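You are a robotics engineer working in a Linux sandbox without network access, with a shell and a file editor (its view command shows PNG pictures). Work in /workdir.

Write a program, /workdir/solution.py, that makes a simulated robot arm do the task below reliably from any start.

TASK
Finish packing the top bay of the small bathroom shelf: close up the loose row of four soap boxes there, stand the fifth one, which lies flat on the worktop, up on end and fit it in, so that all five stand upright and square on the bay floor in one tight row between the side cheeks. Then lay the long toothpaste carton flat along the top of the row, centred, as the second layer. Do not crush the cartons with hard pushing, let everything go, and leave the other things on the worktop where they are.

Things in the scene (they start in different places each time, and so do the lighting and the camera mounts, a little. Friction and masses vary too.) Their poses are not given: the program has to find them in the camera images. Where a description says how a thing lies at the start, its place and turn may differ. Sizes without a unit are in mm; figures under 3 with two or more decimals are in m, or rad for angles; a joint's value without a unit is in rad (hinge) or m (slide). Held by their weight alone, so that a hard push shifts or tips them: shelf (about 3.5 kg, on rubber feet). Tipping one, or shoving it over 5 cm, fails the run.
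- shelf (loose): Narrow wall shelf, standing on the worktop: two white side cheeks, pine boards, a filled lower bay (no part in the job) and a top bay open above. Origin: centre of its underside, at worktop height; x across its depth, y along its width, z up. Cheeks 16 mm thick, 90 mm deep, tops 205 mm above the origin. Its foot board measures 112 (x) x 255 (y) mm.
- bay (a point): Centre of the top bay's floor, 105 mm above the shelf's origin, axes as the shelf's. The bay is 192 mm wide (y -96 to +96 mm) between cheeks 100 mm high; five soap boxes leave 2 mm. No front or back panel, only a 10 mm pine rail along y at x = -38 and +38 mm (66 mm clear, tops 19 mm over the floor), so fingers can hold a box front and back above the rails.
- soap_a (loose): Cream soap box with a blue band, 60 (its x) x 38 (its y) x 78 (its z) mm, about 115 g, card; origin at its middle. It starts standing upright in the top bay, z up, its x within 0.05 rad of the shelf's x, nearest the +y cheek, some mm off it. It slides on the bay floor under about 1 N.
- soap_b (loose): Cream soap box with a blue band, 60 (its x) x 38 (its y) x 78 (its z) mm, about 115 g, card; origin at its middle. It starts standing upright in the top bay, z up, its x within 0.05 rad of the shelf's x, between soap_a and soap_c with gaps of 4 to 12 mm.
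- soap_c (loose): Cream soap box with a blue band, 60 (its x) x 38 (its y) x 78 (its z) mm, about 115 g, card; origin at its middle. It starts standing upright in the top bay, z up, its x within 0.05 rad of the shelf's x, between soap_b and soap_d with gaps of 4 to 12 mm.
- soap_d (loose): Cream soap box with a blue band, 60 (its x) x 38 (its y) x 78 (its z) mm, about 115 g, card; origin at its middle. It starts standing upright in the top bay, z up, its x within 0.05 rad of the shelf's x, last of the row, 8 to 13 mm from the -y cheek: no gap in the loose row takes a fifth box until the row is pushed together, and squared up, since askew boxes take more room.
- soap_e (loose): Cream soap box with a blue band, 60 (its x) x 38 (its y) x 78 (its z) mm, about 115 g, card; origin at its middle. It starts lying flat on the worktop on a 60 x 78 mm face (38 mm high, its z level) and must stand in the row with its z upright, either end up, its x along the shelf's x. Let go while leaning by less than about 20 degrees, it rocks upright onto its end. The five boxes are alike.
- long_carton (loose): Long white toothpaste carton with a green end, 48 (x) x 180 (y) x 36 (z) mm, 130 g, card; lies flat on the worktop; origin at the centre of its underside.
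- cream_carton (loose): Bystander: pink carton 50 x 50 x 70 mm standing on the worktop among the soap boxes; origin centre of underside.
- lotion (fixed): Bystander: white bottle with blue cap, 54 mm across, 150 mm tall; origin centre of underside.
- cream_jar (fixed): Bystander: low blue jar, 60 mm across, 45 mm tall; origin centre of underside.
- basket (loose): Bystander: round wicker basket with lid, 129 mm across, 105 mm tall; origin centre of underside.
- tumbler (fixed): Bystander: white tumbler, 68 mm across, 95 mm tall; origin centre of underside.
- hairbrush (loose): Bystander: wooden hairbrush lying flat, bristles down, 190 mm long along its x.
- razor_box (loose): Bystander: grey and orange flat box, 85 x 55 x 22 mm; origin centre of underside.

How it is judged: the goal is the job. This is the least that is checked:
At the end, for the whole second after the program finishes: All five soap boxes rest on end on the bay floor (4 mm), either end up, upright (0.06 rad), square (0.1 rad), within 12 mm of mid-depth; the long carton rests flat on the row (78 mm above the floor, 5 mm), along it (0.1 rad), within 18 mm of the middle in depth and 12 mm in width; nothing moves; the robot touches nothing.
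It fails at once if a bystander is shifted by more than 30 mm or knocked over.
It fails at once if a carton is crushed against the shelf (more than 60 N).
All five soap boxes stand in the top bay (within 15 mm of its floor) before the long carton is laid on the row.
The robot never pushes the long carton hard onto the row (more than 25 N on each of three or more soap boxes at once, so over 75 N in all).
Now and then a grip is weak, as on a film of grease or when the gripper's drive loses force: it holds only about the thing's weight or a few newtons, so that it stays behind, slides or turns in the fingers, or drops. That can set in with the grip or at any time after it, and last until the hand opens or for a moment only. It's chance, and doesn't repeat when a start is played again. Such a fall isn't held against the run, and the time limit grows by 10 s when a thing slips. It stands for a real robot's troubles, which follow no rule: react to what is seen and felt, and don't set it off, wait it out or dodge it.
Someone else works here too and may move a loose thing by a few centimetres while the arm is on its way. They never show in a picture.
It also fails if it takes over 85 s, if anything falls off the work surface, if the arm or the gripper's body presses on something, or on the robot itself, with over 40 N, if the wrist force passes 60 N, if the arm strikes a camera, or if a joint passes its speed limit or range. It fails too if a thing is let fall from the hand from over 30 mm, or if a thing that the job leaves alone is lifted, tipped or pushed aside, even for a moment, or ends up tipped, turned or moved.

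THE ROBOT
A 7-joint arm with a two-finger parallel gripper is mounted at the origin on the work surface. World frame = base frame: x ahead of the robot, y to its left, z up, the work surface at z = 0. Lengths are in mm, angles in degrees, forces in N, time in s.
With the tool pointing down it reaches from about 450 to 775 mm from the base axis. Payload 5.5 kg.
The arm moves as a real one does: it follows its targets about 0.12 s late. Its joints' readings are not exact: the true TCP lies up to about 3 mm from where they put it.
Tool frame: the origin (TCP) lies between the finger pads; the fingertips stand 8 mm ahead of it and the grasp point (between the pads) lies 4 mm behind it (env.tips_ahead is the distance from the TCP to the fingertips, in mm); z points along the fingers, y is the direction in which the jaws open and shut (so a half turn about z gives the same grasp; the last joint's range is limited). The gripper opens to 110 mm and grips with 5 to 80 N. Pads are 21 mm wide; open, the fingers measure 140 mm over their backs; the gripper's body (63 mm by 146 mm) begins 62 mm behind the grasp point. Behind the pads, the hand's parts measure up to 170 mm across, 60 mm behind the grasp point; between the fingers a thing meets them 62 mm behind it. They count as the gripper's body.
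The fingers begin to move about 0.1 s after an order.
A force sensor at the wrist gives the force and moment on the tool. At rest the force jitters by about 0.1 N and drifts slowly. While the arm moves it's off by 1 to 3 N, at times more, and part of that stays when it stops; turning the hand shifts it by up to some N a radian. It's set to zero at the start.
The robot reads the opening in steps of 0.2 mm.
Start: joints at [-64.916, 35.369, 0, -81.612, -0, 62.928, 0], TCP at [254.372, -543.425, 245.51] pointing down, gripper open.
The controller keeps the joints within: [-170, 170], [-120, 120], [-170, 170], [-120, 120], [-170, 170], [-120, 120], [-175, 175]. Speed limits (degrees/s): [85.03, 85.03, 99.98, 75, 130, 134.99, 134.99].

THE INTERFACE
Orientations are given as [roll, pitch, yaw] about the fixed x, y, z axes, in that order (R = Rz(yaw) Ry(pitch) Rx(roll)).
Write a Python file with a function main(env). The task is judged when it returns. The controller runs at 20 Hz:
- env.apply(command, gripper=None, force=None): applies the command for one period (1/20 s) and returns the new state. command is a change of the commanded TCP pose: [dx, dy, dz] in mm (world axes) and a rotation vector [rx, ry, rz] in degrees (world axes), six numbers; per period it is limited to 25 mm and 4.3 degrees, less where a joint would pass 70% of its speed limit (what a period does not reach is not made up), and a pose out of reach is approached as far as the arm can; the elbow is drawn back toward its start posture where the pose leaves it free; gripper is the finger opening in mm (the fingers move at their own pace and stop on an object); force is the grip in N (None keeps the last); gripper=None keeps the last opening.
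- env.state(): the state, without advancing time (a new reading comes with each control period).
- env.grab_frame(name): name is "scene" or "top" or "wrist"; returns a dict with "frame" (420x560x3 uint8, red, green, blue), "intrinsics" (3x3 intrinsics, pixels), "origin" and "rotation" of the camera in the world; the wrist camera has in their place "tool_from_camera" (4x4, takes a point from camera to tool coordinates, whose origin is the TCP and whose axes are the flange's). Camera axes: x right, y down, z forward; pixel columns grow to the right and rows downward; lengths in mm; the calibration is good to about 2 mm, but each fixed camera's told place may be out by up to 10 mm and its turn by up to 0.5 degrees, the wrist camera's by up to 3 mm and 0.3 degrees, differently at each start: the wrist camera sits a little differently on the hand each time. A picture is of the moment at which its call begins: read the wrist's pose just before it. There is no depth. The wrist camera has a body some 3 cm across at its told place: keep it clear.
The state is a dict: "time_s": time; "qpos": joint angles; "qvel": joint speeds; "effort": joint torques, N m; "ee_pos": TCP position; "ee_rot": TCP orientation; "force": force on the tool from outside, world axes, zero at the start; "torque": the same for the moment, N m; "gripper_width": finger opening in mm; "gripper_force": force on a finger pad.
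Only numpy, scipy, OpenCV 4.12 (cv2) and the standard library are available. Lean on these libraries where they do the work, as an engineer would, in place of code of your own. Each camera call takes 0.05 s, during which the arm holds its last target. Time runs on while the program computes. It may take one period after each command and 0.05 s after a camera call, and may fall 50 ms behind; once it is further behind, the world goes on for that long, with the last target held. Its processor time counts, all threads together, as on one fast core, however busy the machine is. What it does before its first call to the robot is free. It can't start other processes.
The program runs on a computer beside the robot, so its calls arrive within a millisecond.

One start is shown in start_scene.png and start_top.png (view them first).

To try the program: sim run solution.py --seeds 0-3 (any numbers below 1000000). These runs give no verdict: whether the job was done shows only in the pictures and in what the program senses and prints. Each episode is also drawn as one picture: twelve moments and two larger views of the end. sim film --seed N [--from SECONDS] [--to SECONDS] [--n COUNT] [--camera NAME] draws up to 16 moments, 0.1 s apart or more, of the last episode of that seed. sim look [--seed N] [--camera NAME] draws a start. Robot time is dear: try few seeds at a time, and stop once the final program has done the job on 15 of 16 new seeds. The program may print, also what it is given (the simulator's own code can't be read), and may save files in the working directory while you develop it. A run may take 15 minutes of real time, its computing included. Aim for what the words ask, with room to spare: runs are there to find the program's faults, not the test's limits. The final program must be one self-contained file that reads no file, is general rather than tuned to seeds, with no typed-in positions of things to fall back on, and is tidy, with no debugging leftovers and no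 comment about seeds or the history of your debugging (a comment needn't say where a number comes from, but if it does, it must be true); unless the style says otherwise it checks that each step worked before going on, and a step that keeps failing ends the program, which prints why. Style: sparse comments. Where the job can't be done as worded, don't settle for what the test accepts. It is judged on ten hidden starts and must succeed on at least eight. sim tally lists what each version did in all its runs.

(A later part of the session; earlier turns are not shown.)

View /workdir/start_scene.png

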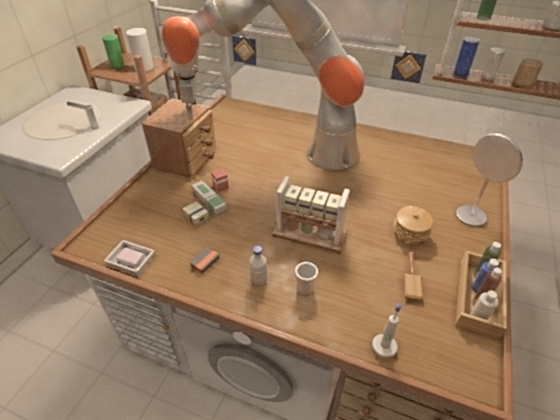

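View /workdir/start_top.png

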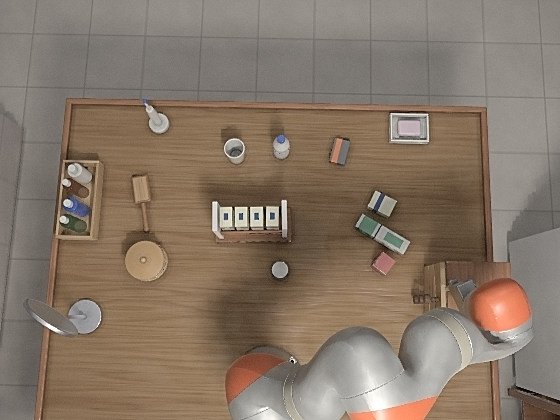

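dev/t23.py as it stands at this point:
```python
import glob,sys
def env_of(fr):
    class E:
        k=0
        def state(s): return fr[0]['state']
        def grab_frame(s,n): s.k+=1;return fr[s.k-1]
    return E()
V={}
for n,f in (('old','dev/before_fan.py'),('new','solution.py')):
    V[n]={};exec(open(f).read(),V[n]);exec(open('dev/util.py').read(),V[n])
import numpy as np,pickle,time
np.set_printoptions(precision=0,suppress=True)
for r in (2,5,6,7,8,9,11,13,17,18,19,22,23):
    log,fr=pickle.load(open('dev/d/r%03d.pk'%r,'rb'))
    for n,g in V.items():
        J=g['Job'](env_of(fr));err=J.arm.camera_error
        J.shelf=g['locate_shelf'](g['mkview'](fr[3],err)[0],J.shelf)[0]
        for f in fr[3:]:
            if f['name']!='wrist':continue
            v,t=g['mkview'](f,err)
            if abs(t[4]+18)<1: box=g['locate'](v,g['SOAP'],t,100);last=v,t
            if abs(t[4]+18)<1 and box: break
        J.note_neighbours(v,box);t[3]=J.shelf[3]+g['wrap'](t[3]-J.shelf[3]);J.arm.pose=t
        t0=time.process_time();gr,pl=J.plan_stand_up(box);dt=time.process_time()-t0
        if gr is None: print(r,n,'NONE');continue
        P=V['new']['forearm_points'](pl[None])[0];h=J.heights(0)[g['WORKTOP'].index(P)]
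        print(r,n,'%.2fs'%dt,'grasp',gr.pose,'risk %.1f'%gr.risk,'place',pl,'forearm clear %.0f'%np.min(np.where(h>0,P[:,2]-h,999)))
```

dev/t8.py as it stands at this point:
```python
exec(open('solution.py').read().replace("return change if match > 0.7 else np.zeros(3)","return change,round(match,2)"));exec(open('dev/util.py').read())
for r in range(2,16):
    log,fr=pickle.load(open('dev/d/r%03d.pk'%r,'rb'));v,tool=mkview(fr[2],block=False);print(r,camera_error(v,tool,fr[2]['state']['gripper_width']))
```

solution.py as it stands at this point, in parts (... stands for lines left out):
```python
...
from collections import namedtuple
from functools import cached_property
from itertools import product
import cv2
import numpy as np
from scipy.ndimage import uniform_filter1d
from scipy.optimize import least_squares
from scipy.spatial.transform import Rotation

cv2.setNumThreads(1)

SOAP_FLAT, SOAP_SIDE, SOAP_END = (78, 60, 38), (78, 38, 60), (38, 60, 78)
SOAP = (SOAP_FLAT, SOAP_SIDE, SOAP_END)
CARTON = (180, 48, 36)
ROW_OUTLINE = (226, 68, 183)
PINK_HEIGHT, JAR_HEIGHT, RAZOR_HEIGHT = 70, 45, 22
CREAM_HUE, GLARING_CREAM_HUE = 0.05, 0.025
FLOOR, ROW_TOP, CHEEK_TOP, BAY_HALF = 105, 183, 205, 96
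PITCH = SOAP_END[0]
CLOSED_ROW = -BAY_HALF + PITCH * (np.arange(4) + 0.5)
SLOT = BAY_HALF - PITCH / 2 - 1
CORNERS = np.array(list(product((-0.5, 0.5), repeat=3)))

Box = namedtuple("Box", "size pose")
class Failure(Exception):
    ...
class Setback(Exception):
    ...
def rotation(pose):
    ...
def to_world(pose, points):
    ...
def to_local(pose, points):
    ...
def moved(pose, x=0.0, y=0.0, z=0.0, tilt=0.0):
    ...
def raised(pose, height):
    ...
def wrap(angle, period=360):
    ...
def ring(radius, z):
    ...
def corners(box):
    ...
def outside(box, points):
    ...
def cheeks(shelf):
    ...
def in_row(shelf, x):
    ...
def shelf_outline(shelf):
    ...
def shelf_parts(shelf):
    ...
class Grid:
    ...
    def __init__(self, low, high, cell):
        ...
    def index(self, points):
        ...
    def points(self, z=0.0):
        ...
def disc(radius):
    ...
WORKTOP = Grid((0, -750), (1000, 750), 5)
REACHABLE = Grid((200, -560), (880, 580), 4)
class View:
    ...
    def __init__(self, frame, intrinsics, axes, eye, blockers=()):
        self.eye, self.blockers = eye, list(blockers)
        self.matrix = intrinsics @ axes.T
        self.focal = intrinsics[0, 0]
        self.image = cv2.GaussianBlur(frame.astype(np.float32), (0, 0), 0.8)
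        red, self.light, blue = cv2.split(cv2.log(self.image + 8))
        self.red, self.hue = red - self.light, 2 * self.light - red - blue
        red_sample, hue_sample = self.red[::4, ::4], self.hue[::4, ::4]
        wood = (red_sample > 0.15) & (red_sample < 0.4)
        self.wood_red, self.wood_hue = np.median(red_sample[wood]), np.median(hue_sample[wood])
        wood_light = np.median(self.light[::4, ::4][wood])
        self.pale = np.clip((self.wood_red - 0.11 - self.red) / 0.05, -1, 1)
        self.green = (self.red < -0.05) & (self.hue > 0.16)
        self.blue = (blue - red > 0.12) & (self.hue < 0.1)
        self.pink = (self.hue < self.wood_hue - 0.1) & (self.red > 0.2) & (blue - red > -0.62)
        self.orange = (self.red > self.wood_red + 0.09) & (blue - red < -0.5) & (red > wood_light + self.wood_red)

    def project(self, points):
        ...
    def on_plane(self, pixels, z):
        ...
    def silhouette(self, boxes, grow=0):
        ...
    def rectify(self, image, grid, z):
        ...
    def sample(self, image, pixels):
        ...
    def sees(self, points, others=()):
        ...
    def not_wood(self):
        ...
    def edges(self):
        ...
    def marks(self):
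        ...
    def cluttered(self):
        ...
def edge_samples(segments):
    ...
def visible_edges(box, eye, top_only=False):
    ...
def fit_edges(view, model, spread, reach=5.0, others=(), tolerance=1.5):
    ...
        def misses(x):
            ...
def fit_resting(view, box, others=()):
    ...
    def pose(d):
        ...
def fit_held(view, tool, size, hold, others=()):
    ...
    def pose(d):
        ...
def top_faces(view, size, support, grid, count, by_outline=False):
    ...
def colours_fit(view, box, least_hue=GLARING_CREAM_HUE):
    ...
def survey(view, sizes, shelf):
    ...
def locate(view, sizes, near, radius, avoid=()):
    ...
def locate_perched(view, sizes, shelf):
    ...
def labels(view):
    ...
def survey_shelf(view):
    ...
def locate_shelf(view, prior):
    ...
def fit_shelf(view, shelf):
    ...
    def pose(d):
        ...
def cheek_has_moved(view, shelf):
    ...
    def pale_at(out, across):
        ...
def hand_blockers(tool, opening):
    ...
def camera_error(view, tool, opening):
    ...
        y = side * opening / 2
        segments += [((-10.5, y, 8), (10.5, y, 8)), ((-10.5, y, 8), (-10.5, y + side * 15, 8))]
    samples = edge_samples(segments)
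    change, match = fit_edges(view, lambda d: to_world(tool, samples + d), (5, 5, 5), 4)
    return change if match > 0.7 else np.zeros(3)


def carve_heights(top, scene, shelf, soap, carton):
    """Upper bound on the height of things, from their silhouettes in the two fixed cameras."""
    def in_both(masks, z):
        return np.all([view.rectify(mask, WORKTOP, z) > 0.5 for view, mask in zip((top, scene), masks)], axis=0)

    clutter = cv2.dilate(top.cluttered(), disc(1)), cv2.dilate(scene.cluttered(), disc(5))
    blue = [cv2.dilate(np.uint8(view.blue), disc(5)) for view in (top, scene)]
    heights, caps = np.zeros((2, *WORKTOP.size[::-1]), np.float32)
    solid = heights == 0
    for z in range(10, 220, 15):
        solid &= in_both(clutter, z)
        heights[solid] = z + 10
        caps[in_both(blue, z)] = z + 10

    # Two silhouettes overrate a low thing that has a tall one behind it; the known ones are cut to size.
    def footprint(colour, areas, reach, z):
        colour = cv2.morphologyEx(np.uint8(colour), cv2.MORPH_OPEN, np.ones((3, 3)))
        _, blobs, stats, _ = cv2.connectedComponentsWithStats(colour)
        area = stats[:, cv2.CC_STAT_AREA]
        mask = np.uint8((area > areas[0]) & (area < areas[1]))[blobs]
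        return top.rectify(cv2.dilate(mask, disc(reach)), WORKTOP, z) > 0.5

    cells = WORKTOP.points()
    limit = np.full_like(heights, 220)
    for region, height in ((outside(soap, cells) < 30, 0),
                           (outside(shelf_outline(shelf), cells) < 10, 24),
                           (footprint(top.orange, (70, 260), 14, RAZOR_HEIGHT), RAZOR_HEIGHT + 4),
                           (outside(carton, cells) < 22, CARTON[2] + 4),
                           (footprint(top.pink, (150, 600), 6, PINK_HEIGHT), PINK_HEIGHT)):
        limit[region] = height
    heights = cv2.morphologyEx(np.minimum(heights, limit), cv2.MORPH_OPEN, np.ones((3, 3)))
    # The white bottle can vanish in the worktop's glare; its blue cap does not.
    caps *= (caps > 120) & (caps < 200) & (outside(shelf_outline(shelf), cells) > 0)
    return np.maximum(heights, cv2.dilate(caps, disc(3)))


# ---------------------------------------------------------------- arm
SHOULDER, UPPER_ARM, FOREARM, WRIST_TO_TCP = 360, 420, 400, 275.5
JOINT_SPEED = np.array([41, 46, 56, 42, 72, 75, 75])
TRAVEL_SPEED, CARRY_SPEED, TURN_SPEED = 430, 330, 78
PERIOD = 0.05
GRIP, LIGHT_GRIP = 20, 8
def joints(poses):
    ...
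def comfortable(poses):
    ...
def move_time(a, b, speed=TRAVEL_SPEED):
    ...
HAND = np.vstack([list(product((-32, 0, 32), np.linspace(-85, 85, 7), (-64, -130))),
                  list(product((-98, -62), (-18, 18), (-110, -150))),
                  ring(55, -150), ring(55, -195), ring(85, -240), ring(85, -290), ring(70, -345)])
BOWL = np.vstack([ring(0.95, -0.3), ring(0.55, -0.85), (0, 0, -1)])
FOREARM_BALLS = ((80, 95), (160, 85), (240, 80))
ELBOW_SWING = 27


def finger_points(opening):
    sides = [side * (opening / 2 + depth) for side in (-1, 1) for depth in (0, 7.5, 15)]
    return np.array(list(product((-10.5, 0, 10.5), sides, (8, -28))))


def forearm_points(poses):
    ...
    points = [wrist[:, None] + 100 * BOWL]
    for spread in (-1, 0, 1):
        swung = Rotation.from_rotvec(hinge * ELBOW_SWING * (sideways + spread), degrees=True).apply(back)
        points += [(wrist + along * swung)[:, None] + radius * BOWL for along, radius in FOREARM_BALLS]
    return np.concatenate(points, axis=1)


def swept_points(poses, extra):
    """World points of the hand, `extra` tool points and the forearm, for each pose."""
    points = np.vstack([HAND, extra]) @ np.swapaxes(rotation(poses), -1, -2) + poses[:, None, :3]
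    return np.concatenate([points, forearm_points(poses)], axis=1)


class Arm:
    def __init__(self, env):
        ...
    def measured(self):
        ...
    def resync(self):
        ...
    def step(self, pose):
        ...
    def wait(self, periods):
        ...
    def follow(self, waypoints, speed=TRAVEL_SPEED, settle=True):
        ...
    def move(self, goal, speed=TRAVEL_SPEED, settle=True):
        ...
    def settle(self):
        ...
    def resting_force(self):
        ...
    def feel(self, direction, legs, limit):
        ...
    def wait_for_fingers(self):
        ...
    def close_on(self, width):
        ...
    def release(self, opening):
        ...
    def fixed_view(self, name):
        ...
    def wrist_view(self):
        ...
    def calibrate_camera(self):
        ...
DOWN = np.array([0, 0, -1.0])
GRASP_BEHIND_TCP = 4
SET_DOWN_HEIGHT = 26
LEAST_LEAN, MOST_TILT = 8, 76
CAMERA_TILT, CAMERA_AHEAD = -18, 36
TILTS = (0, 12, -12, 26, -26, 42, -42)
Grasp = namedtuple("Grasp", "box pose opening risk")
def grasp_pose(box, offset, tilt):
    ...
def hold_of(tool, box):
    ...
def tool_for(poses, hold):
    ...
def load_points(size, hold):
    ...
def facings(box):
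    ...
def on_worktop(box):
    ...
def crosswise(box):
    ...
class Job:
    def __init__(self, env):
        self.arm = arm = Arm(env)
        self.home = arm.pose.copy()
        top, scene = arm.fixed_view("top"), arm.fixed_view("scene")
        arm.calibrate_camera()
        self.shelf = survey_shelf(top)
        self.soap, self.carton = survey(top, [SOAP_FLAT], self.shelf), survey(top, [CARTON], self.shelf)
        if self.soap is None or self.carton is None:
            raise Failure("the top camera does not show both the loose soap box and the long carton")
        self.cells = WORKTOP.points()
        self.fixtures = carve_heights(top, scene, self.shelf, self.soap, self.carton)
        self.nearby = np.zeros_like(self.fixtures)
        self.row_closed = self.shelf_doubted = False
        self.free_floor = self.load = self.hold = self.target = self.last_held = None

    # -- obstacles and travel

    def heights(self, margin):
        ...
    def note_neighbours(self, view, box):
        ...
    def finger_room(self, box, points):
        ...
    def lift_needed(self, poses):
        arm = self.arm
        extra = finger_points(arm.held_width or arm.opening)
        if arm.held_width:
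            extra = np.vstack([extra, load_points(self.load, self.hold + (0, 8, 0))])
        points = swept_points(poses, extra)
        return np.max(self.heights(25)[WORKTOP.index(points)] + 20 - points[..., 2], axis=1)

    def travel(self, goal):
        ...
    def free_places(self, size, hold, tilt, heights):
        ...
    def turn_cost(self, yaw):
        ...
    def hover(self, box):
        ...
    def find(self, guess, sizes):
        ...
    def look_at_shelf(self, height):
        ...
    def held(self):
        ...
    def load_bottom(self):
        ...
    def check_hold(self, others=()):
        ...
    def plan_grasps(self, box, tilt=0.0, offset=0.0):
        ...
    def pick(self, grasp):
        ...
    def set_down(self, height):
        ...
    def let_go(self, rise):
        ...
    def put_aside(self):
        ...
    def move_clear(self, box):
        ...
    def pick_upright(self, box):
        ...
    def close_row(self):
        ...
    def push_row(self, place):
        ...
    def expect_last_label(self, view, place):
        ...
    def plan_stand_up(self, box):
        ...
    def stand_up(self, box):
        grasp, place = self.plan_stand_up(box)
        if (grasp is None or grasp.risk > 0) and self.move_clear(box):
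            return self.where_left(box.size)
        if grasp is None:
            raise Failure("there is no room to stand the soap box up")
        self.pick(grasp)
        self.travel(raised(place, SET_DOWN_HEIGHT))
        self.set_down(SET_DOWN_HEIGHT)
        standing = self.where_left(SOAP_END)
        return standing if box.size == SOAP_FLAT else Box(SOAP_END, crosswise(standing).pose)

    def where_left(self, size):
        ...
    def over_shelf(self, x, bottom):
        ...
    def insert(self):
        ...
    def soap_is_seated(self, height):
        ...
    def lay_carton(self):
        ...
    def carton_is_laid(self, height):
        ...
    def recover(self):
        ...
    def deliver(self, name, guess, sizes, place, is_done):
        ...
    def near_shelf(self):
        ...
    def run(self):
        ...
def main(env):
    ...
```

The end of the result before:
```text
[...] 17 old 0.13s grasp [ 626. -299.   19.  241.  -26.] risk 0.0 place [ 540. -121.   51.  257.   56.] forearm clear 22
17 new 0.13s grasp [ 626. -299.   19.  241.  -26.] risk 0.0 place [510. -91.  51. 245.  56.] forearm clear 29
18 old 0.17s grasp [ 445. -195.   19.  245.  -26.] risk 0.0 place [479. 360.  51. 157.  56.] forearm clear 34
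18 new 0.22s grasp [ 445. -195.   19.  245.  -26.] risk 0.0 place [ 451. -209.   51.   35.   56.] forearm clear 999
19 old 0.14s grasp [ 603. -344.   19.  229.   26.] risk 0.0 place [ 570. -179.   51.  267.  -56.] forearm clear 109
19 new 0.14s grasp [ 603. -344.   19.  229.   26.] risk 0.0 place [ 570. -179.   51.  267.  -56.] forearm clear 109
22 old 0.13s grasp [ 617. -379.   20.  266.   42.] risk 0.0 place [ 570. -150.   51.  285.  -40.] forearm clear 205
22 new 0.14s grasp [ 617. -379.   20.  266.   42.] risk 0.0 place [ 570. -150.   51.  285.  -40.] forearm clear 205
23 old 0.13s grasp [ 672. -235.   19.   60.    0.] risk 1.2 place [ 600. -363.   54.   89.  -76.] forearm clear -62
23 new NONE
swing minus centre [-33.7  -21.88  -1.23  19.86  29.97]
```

```bash
cd /workdir && sed 's/for r in (2,5.*/for r in (23,):/' dev/t23.py > dev/t24.py && cat >> dev/t24.py <<'E'
import cv2
for sh in (box,g['crosswise'](box)):
  for tilt in g['TILTS']:
    for gr in J.plan_grasps(sh,tilt):
        P=g['swept_points'](gr.pose[None],np.empty((0,3)))[0];H=(J.heights(20) + 8 if tilt else J.heights(5) + 4)
        o=np.maximum(H[g['WORKTOP'].index(P)]-P[:,2],0)
        print(sh.size,gr.pose,gr.opening,'risk %.2f'%gr.risk,'room %.1f'%J.finger_room(sh,g['to_world'](gr.pose,g['finger_points'](gr.opening))),np.nonzero(o)[0][:8],o.max())
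h=cv2.applyColorMap(np.uint8(J.heights(0)),cv2.COLORMAP_JET).transpose(1,0,2)[::-1,::-1]
h=cv2.resize(h,(1120,747),interpolation=cv2.INTER_NEAREST)
cv2.imwrite('m.png',np.vstack([h,np.hstack([fr[0]['frame'][...,::-1],f['frame'][...,::-1]])]))
E
python3 dev/t24.py
```

View /workdir/m.png

```text
23 old 0.14s grasp [ 672. -235.   19.   60.    0.] risk 1.2 place [ 600. -363.   54.   89.  -76.] forearm clear -62
23 new NONE
(78, 60, 38) [ 675. -229.   19.   60.    0.] 78 risk 1.38 room 10.5 [24 26 40] 61.0
(78, 60, 38) [ 680. -221.   19.  240.    0.] 78 risk 1.22 room 10.5 [14 16] 61.0
(78, 60, 38) [ 676. -229.   19.   60.   12.] 78 risk 3.02 room 10.8 [24 26 38 39 40 41] 74.65796984980337
(78, 60, 38) [ 678. -226.   19.  240.   12.] 78 risk 3.64 room 10.5 [ 0 14 15 16 17 28 29 30] 81.31114395597166
(78, 60, 38) [ 678. -226.   19.   60.  -12.] 78 risk 3.64 room 10.5 [10 11 12 13 24 25 26 27] 81.31114395597166
(78, 60, 38) [ 676. -229.   19.  240.  -12.] 78 risk 3.02 room 10.8 [ 0  1  2  3 14 16] 74.65796984980337
(78, 60, 38) [ 674. -232.   19.   60.   26.] 78 risk 2.00 room 11.4 [24 38 40] 72.0444805247995
(78, 60, 38) [ 677. -227.   19.  240.   26.] 78 risk 4.19 room 9.6 [ 0 14 16 28 29 30 31 45] 86.07235722204997
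(78, 60, 38) [ 677. -227.   19.   60.  -26.] 78 risk 3.68 room 9.6 [ 10  11  12  13  24  26  40 100] 86.07235722204997
(78, 60, 38) [ 674. -232.   19.  240.  -26.] 78 risk 2.00 room 11.4 [ 0  2 16] 72.0444805247995
(78, 60, 38) [ 674. -231.   20.   60.   42.] 78 risk 1.03 room 10.5 [38 40] 58.99913106787288
(78, 60, 38) [ 677. -227.   20.  240.   42.] 78 risk 12.53 room 9.6 [14 16 28 30 43 44 45 49] 127.07565490346855
(78, 60, 38) [ 677. -227.   20.   60.  -42.] 78 risk 8.14 room 9.6 [10 12 24 26 58 65 66 73] 80.41131047135634
(78, 60, 38) [ 674. -231.   20.  240.  -42.] 78 risk 1.03 room 10.5 [0 2] 58.99913106787288
(60, 78, 38) [ 678. -225.   19.  150.    0.] 102 risk 0.30 room 60.3 [48] 30.0
(60, 78, 38) [ 677. -225.   19.  150.   12.] 102 risk 2.30 room 56.1 [ 5  6  7  9 46 48 49 54] 72.96431806213997
(60, 78, 38) [ 679. -225.   19.  150.  -12.] 102 risk 0.25 room 58.2 [42 44 48] 15.941008622076197
```

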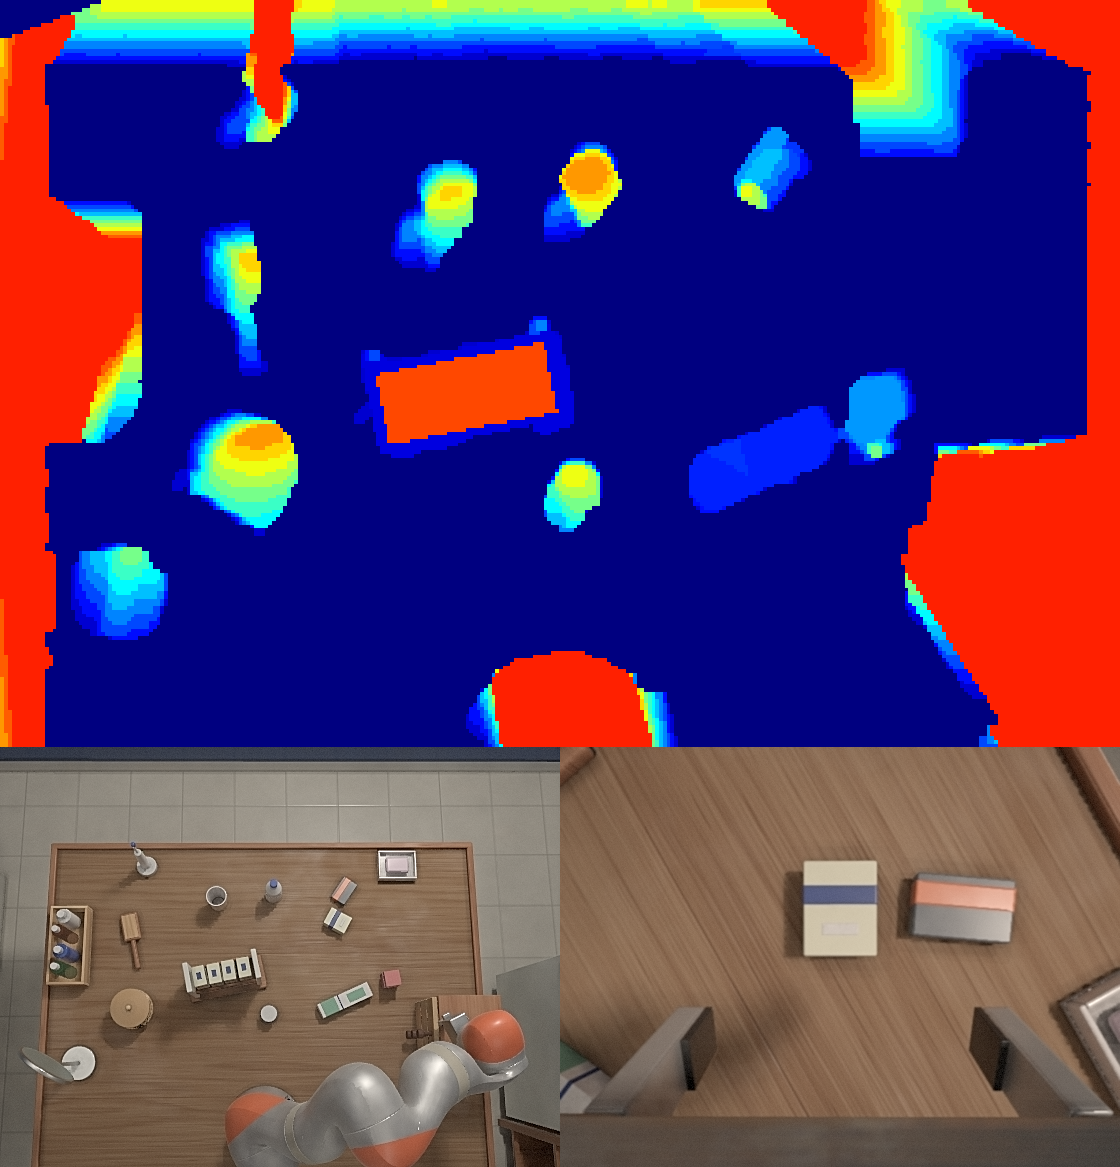

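```bash
cd /workdir && cat > dev/t25.py <<'E'
exec(open('solution.py').read());exec(open('dev/util.py').read())
I=[]
for r in (2,5,6,7,8,9,11,13,17,18,19,20,21,23):
    log,fr=pickle.load(open('dev/d/r%03d.pk'%r,'rb'));v=mkview(fr[0])[0]
    L=np.log(v.image+8);red,blue=L[...,0],L[...,2]
    wood=(v.red>.15)&(v.red<.4);wl=np.median(v.light[wood])
    m=cv2.morphologyEx(np.uint8(v.orange),cv2.MORPH_OPEN,np.ones((3,3)))
    n,b,st,c=cv2.connectedComponentsWithStats(m);P=v.on_plane(c,22)
    k=[i for i in range(1,n) if P[i,0]>600 and abs(P[i,1])<480 and P[i,0]<900]
    print(r,'wood %.2f'%v.wood_red,[(int(st[i,4]),P[i,:2].round().tolist(),'dr %.2f br %.2f L %.2f'%(np.median(v.red[b==i])-v.wood_red,np.median((blue-red)[b==i]),np.median(red[b==i])-wl-v.wood_red)) for i in k])
    u=v.project(np.array([760,-250,0.])).astype(int);im=fr[0]['frame'][u[1]-40:u[1]+40,u[0]-50:u[0]+50,::-1];I.append(cv2.resize(im,None,fx=3,fy=3,interpolation=cv2.INTER_NEAREST))
for x in range(338,356,2): print(x,v.image[142,x].round(),'dr %.2f br %.2f hue %.2f'%(v.red[142,x]-v.wood_red,(blue-red)[142,x],v.hue[142,x]-v.wood_hue))
I.append(I[0]*0)
cv2.imwrite('m.png',np.vstack([np.hstack(I[i:i+5]) for i in (0,5,10)]))
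E
python3 dev/t25.py
```

View /workdir/m.png

```text
2 wood 0.23 [(62, [729.0, -247.0], 'dr 0.12 br -0.62 L 0.29')]
5 wood 0.21 [(70, [728.0, -217.0], 'dr 0.12 br -0.58 L 0.29')]
6 wood 0.20 [(80, [709.0, -203.0], 'dr 0.14 br -0.57 L 0.26')]
7 wood 0.21 [(90, [702.0, -190.0], 'dr 0.16 br -0.57 L 0.15')]
8 wood 0.22 [(98, [724.0, -211.0], 'dr 0.15 br -0.58 L 0.25')]
9 wood 0.20 [(81, [733.0, -183.0], 'dr 0.14 br -0.58 L 0.31')]
11 wood 0.23 [(9, [612.0, -304.0], 'dr 0.12 br -0.61 L 0.29')]
13 wood 0.21 [(9, [751.0, -250.0], 'dr 0.12 br -0.57 L 0.38'), (25, [724.0, -240.0], 'dr 0.11 br -0.57 L 0.37')]
17 wood 0.24 []
18 wood 0.21 [(65, [758.0, -230.0], 'dr 0.15 br -0.56 L 0.40')]
19 wood 0.20 [(64, [745.0, -184.0], 'dr 0.17 br -0.56 L 0.17')]
20 wood 0.21 [(9, [694.0, -189.0], 'dr 0.11 br -0.60 L 0.25')]
21 wood 0.22 []
23 wood 0.22 []
338 [187. 151. 136.] dr -0.01 br -0.30 hue -0.12
340 [213. 168. 150.] dr 0.01 br -0.33 hue -0.14
342 [216. 173. 156.] dr -0.00 br -0.31 hue -0.13
344 [177. 147. 135.] dr -0.04 br -0.26 hue -0.11
346 [154. 140. 133.] dr -0.13 br -0.13 hue -0.06
348 [147. 142. 139.] dr -0.19 br -0.05 hue -0.02
350 [148. 146. 143.] dr -0.20 br -0.03 hue -0.01
352 [154. 149. 144.] dr -0.19 br -0.06 hue -0.01
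354 [111. 100.  89.] dr -0.12 br -0.20 hue -0.02
```

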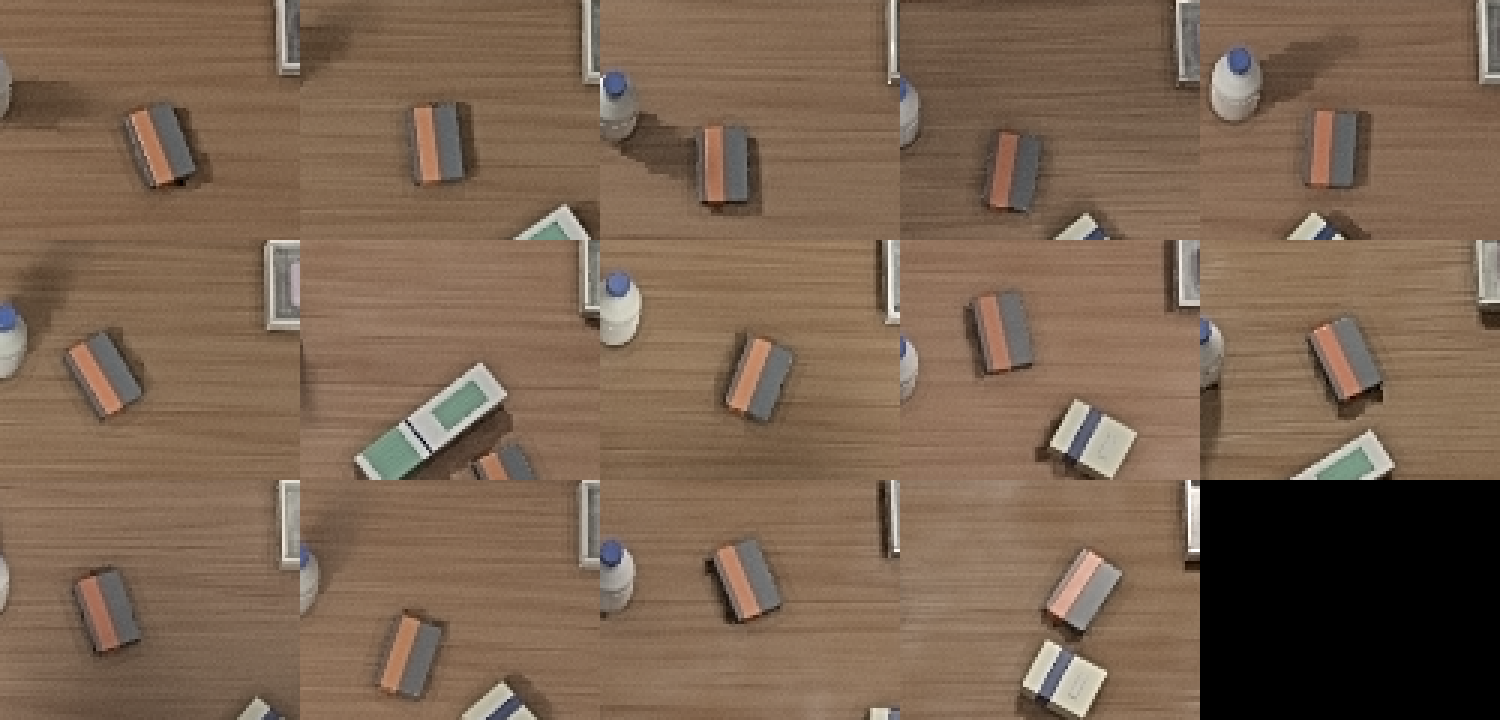

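```bash
cd /workdir && cat > dev/t26.py <<'E'
exec(open('solution.py').read());exec(open('dev/util.py').read())
for r in (2,5,6,7,8,9,11,13,17,18,19,20,21,23):
    log,fr=pickle.load(open('dev/d/r%03d.pk'%r,'rb'));v=mkview(fr[0])[0];out=[]
    for th in (.05,.07):
        m=cv2.morphologyEx(np.uint8((v.hue<v.wood_hue-th)&(v.red>v.wood_red-.06)),cv2.MORPH_OPEN,np.ones((3,3)));o=[]
        for c in cv2.findContours(m,cv2.RETR_EXTERNAL,cv2.CHAIN_APPROX_SIMPLE)[0]:
            mid,s,_=cv2.minAreaRect(np.float32(v.on_plane(c[:,0],22)[:,:2]))
            if 300<mid[0]<900 and abs(mid[1])<500 and max(s)>30: o.append('(%d,%d) %dx%d'%(*mid,max(s),min(s)))
        out.append(o)
    print(r,*out,sep='\n    ')
E
python3 dev/t26.py
```

```text
2
    ['(414,-393) 81x71', '(726,-246) 88x29']
    ['(414,-393) 79x67', '(725,-247) 84x28']
5
    ['(440,198) 121x28', '(455,-418) 79x73', '(728,-215) 88x31']
    ['(456,-418) 79x70', '(727,-216) 84x28']
6
    ['(426,-434) 82x72', '(707,-203) 90x30']
    ['(426,-433) 79x66', '(706,-204) 86x26']
7
    ['(428,-445) 80x72', '(699,-187) 96x32']
    ['(428,-445) 77x68', '(698,-188) 94x30']
8
    ['(724,-209) 95x29']
    ['(725,-209) 91x27']
9
    ['(444,-436) 81x76', '(535,299) 248x106', '(731,-180) 94x34', '(788,-329) 1456x636']
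    ['(445,-436) 75x72', '(502,300) 205x31', '(558,192) 93x19', '(733,-181) 90x32']
11
    ['(504,-462) 81x78', '(608,-305) 87x27']
    ['(504,-462) 77x75']
13
    ['(424,-339) 79x73', '(589,248) 36x24', '(739,-243) 91x31']
    ['(423,-337) 76x69', '(738,-244) 88x29']
17
    ['(360,-369) 79x67', '(786,-180) 92x29']
    ['(361,-369) 76x62', '(786,-182) 86x25']
18
    ['(416,-19) 39x21', '(434,107) 211x31', '(449,-421) 78x74', '(606,459) 90x17', '(753,-228) 99x33', '(799,-337) 1462x652']
    ['(423,41) 63x23', '(432,102) 45x22', '(448,-422) 74x71', '(753,-229) 97x32']
19
    ['(394,-363) 76x70', '(739,-184) 98x34']
    ['(395,-364) 72x68', '(740,-185) 94x31']
20
    ['(447,-443) 85x67', '(679,-184) 54x28']
    ['(447,-443) 81x64']
21
    ['(499,-422) 81x80', '(605,98) 128x43', '(777,-227) 91x33']
    ['(499,-421) 77x76', '(777,-229) 85x29']
23
    ['(428,144) 56x28', '(463,-429) 81x73', '(558,417) 87x12', '(775,-272) 98x30', '(796,-356) 1461x637']
    ['(464,-429) 77x70', '(774,-272) 93x28']
```

```bash
cd /workdir && python3 - <<'E'
s=open('solution.py').read()
def rep(a,b):
    global s
    assert s.count(a)==1,a
    s=s.replace(a,b)
rep("PINK_HEIGHT, JAR_HEIGHT, RAZOR_HEIGHT = 70, 45, 22\n","RAZOR = (85, 55, 22)\nPINK_HEIGHT, JAR_HEIGHT = 70, 45\n")
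rep("        wood_light = np.median(self.light[::4, ::4][wood])\n","")
rep("        self.orange = (self.red > self.wood_red + 0.09) & (blue - red < -0.5) & (red > wood_light + self.wood_red)\n","")
rep('''def carve_heights(''','''def survey_razor(view):
    """The razor box (or None), known by its orange stripe with grey along one side."""
    for tint in (0.07, 0.05, 0.09):
        orange = np.uint8((view.hue < view.wood_hue - tint) & (view.red > view.wood_red - 0.06))
        orange = cv2.morphologyEx(orange, cv2.MORPH_OPEN, np.ones((3, 3)))
        for outline in cv2.findContours(orange, cv2.RETR_LIST, cv2.CHAIN_APPROX_SIMPLE)[0]:
            middle, sides, yaw = cv2.minAreaRect(np.float32(view.on_plane(outline[:, 0], RAZOR[2])[:, :2]))
            if not (75 < max(sides) < 105 and 22 < min(sides) < 38 and np.hypot(*middle) < 900):
                continue
            stripe = np.r_[middle, RAZOR[2] / 2, yaw + 90 * np.argmax(sides), 0]
            for side in (-1, 1):
                beside = to_world(stripe, [(x, 24 * side, -RAZOR[2] / 2) for x in range(-30, 31, 10)])
                if view.sample(view.pale, view.project(beside)[None]).mean() > 0.6:
                    return Box(RAZOR, moved(stripe, y=10 * side))
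    return None


def carve_heights(''')
a=s.index("    def footprint(colour");b=s.index("    heights = cv2.morphologyEx(np.minimum(heights, limit)")
s=s[:a]+'''    cells = WORKTOP.points()
    limit = np.full_like(heights, 220)
    for box, reach, height in ((soap, 30, 0), (shelf_outline(shelf), 10, 24),
                               (survey_razor(top), 30, RAZOR[2] + 4), (carton, 22, CARTON[2] + 4)):
        if box:
            limit[outside(box, cells) < reach] = height
    _, blobs, stats, _ = cv2.connectedComponentsWithStats(cv2.morphologyEx(np.uint8(top.pink), cv2.MORPH_OPEN, disc(4)))
    pink = np.uint8((stats[:, cv2.CC_STAT_AREA] > 150) & (stats[:, cv2.CC_STAT_AREA] < 600))[blobs]
    limit[top.rectify(cv2.dilate(pink, disc(7)), WORKTOP, PINK_HEIGHT) > 0.5] = PINK_HEIGHT
'''+s[b:]
rep('''        if grasp is None:
            raise Failure("there is no room to stand the soap box up")
''','''        if grasp is None:
            if self.pick_upright(box):
                self.put_aside()
            return self.where_left(box.size)
''')
open('solution.py','w').write(s)
E
cat > dev/t27.py <<'E'
exec(open('solution.py').read());exec(open('dev/util.py').read());I=[]
for r in (2,5,6,7,8,9,11,13,17,18,19,20,21,23):
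    log,fr=pickle.load(open('dev/d/r%03d.pk'%r,'rb'));v=mkview(fr[0])[0];b=survey_razor(v);print(r,b and b.pose)
    sh=survey_shelf(v);H=carve_heights(v,mkview(fr[1])[0],sh,survey(v,[SOAP_FLAT],sh),survey(v,[CARTON],sh))
    h=cv2.applyColorMap(np.uint8(H),cv2.COLORMAP_JET)[50:180,40:200].transpose(1,0,2)[::-1,::-1]
    h=cv2.applyColorMap(np.uint8(H),cv2.COLORMAP_JET)[40:200,50:180].transpose(1,0,2)[::-1,::-1]
    t=v.rectify(fr[0]['frame'][...,::-1],WORKTOP,20).astype(np.uint8)[40:200,50:180].transpose(1,0,2)[::-1,::-1]
    I.append(cv2.resize(np.hstack([t,h]),None,fx=1.8,fy=1.8,interpolation=cv2.INTER_NEAREST))
I.append(I[0]*0)
cv2.imwrite('m.png',np.vstack([np.hstack(I[i:i+3]) for i in range(0,15,3)]))
E
python3 dev/t27.py; python3 dev/t23.py | grep new
```

View /workdir/m.png

```text
2 [ 729.18 -256.54   11.     18.92    0.  ]
5 [ 728.54 -226.49   11.      5.76    0.  ]
6 [ 706.29 -214.71   11.      0.16    0.  ]
7 [ 696.74 -198.45   11.    168.25    0.  ]
8 [ 725.33 -219.89   11.    178.57    0.  ]
9 [ 738.15 -189.8    11.     30.86    0.  ]
11 [ 612.44 -314.27   11.     23.85    0.  ]
13 [ 734.94 -253.97   11.    159.75    0.  ]
17 [ 788.52 -192.55   11.     12.22    0.  ]
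18 [ 756.79 -238.38   11.     21.45    0.  ]
19 [ -87.25 -300.44   11.     90.5     0.  ]
20 None
21 [ 781.05 -238.9    11.     21.16    0.  ]
23 [ 769.26 -280.93   11.    149.05    0.  ]
2 new 0.14s grasp [ 461. -232.   19.  263.  -26.] risk 0.0 place [ 510. -241.   51.  245.   56.] forearm clear 73
5 new 0.18s grasp [ 397. -157.   19.  264.  -26.] risk 0.0 place [630.  91.  51.  83.  56.] forearm clear 185
6 new 0.13s grasp [ 506. -333.   20.  215.   42.] risk 0.0 place [570. -60.  51. 264. -40.] forearm clear 212
7 new 0.13s grasp [ 602. -289.   19.  217.  -26.] risk 0.0 place [479. 119.  51. 239.  56.] forearm clear 62
8 new 0.15s grasp [ 599. -213.   20.  226.  -42.] risk 0.0 place [ 600. -120.   51.  244.   40.] forearm clear 69
9 new 0.14s grasp [ 399. -214.   19.  260.  -26.] risk 0.0 place [ 390. -301.   51.  247.   56.] forearm clear 11
11 new 0.14s grasp [ 446. -337.   20.  206.   42.] risk 0.0 place [600. -30.  51. 252. -40.] forearm clear 137
13 new 0.15s grasp [ 455. -140.   20.  255.  -42.] risk 0.0 place [ 600. -180.   51.  268.   40.] forearm clear 208
17 new 0.13s grasp [ 626. -299.   19.  241.  -26.] risk 0.0 place [510. -91.  51. 245.  56.] forearm clear 29
18 new 0.22s grasp [ 445. -195.   19.  245.  -26.] risk 0.0 place [ 481. -209.   51.   36.   56.] forearm clear 111
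19 new 0.14s grasp [ 603. -344.   19.  229.   26.] risk 0.0 place [ 570. -179.   51.  267.  -56.] forearm clear 109
22 new 0.13s grasp [ 617. -379.   20.  266.   42.] risk 0.0 place [ 570. -150.   51.  285.  -40.] forearm clear 205
23 new 0.13s grasp [ 671. -237.   20.  240.  -42.] risk 0.0 place [ 539. -181.   56.  237.   40.] forearm clear 69
```

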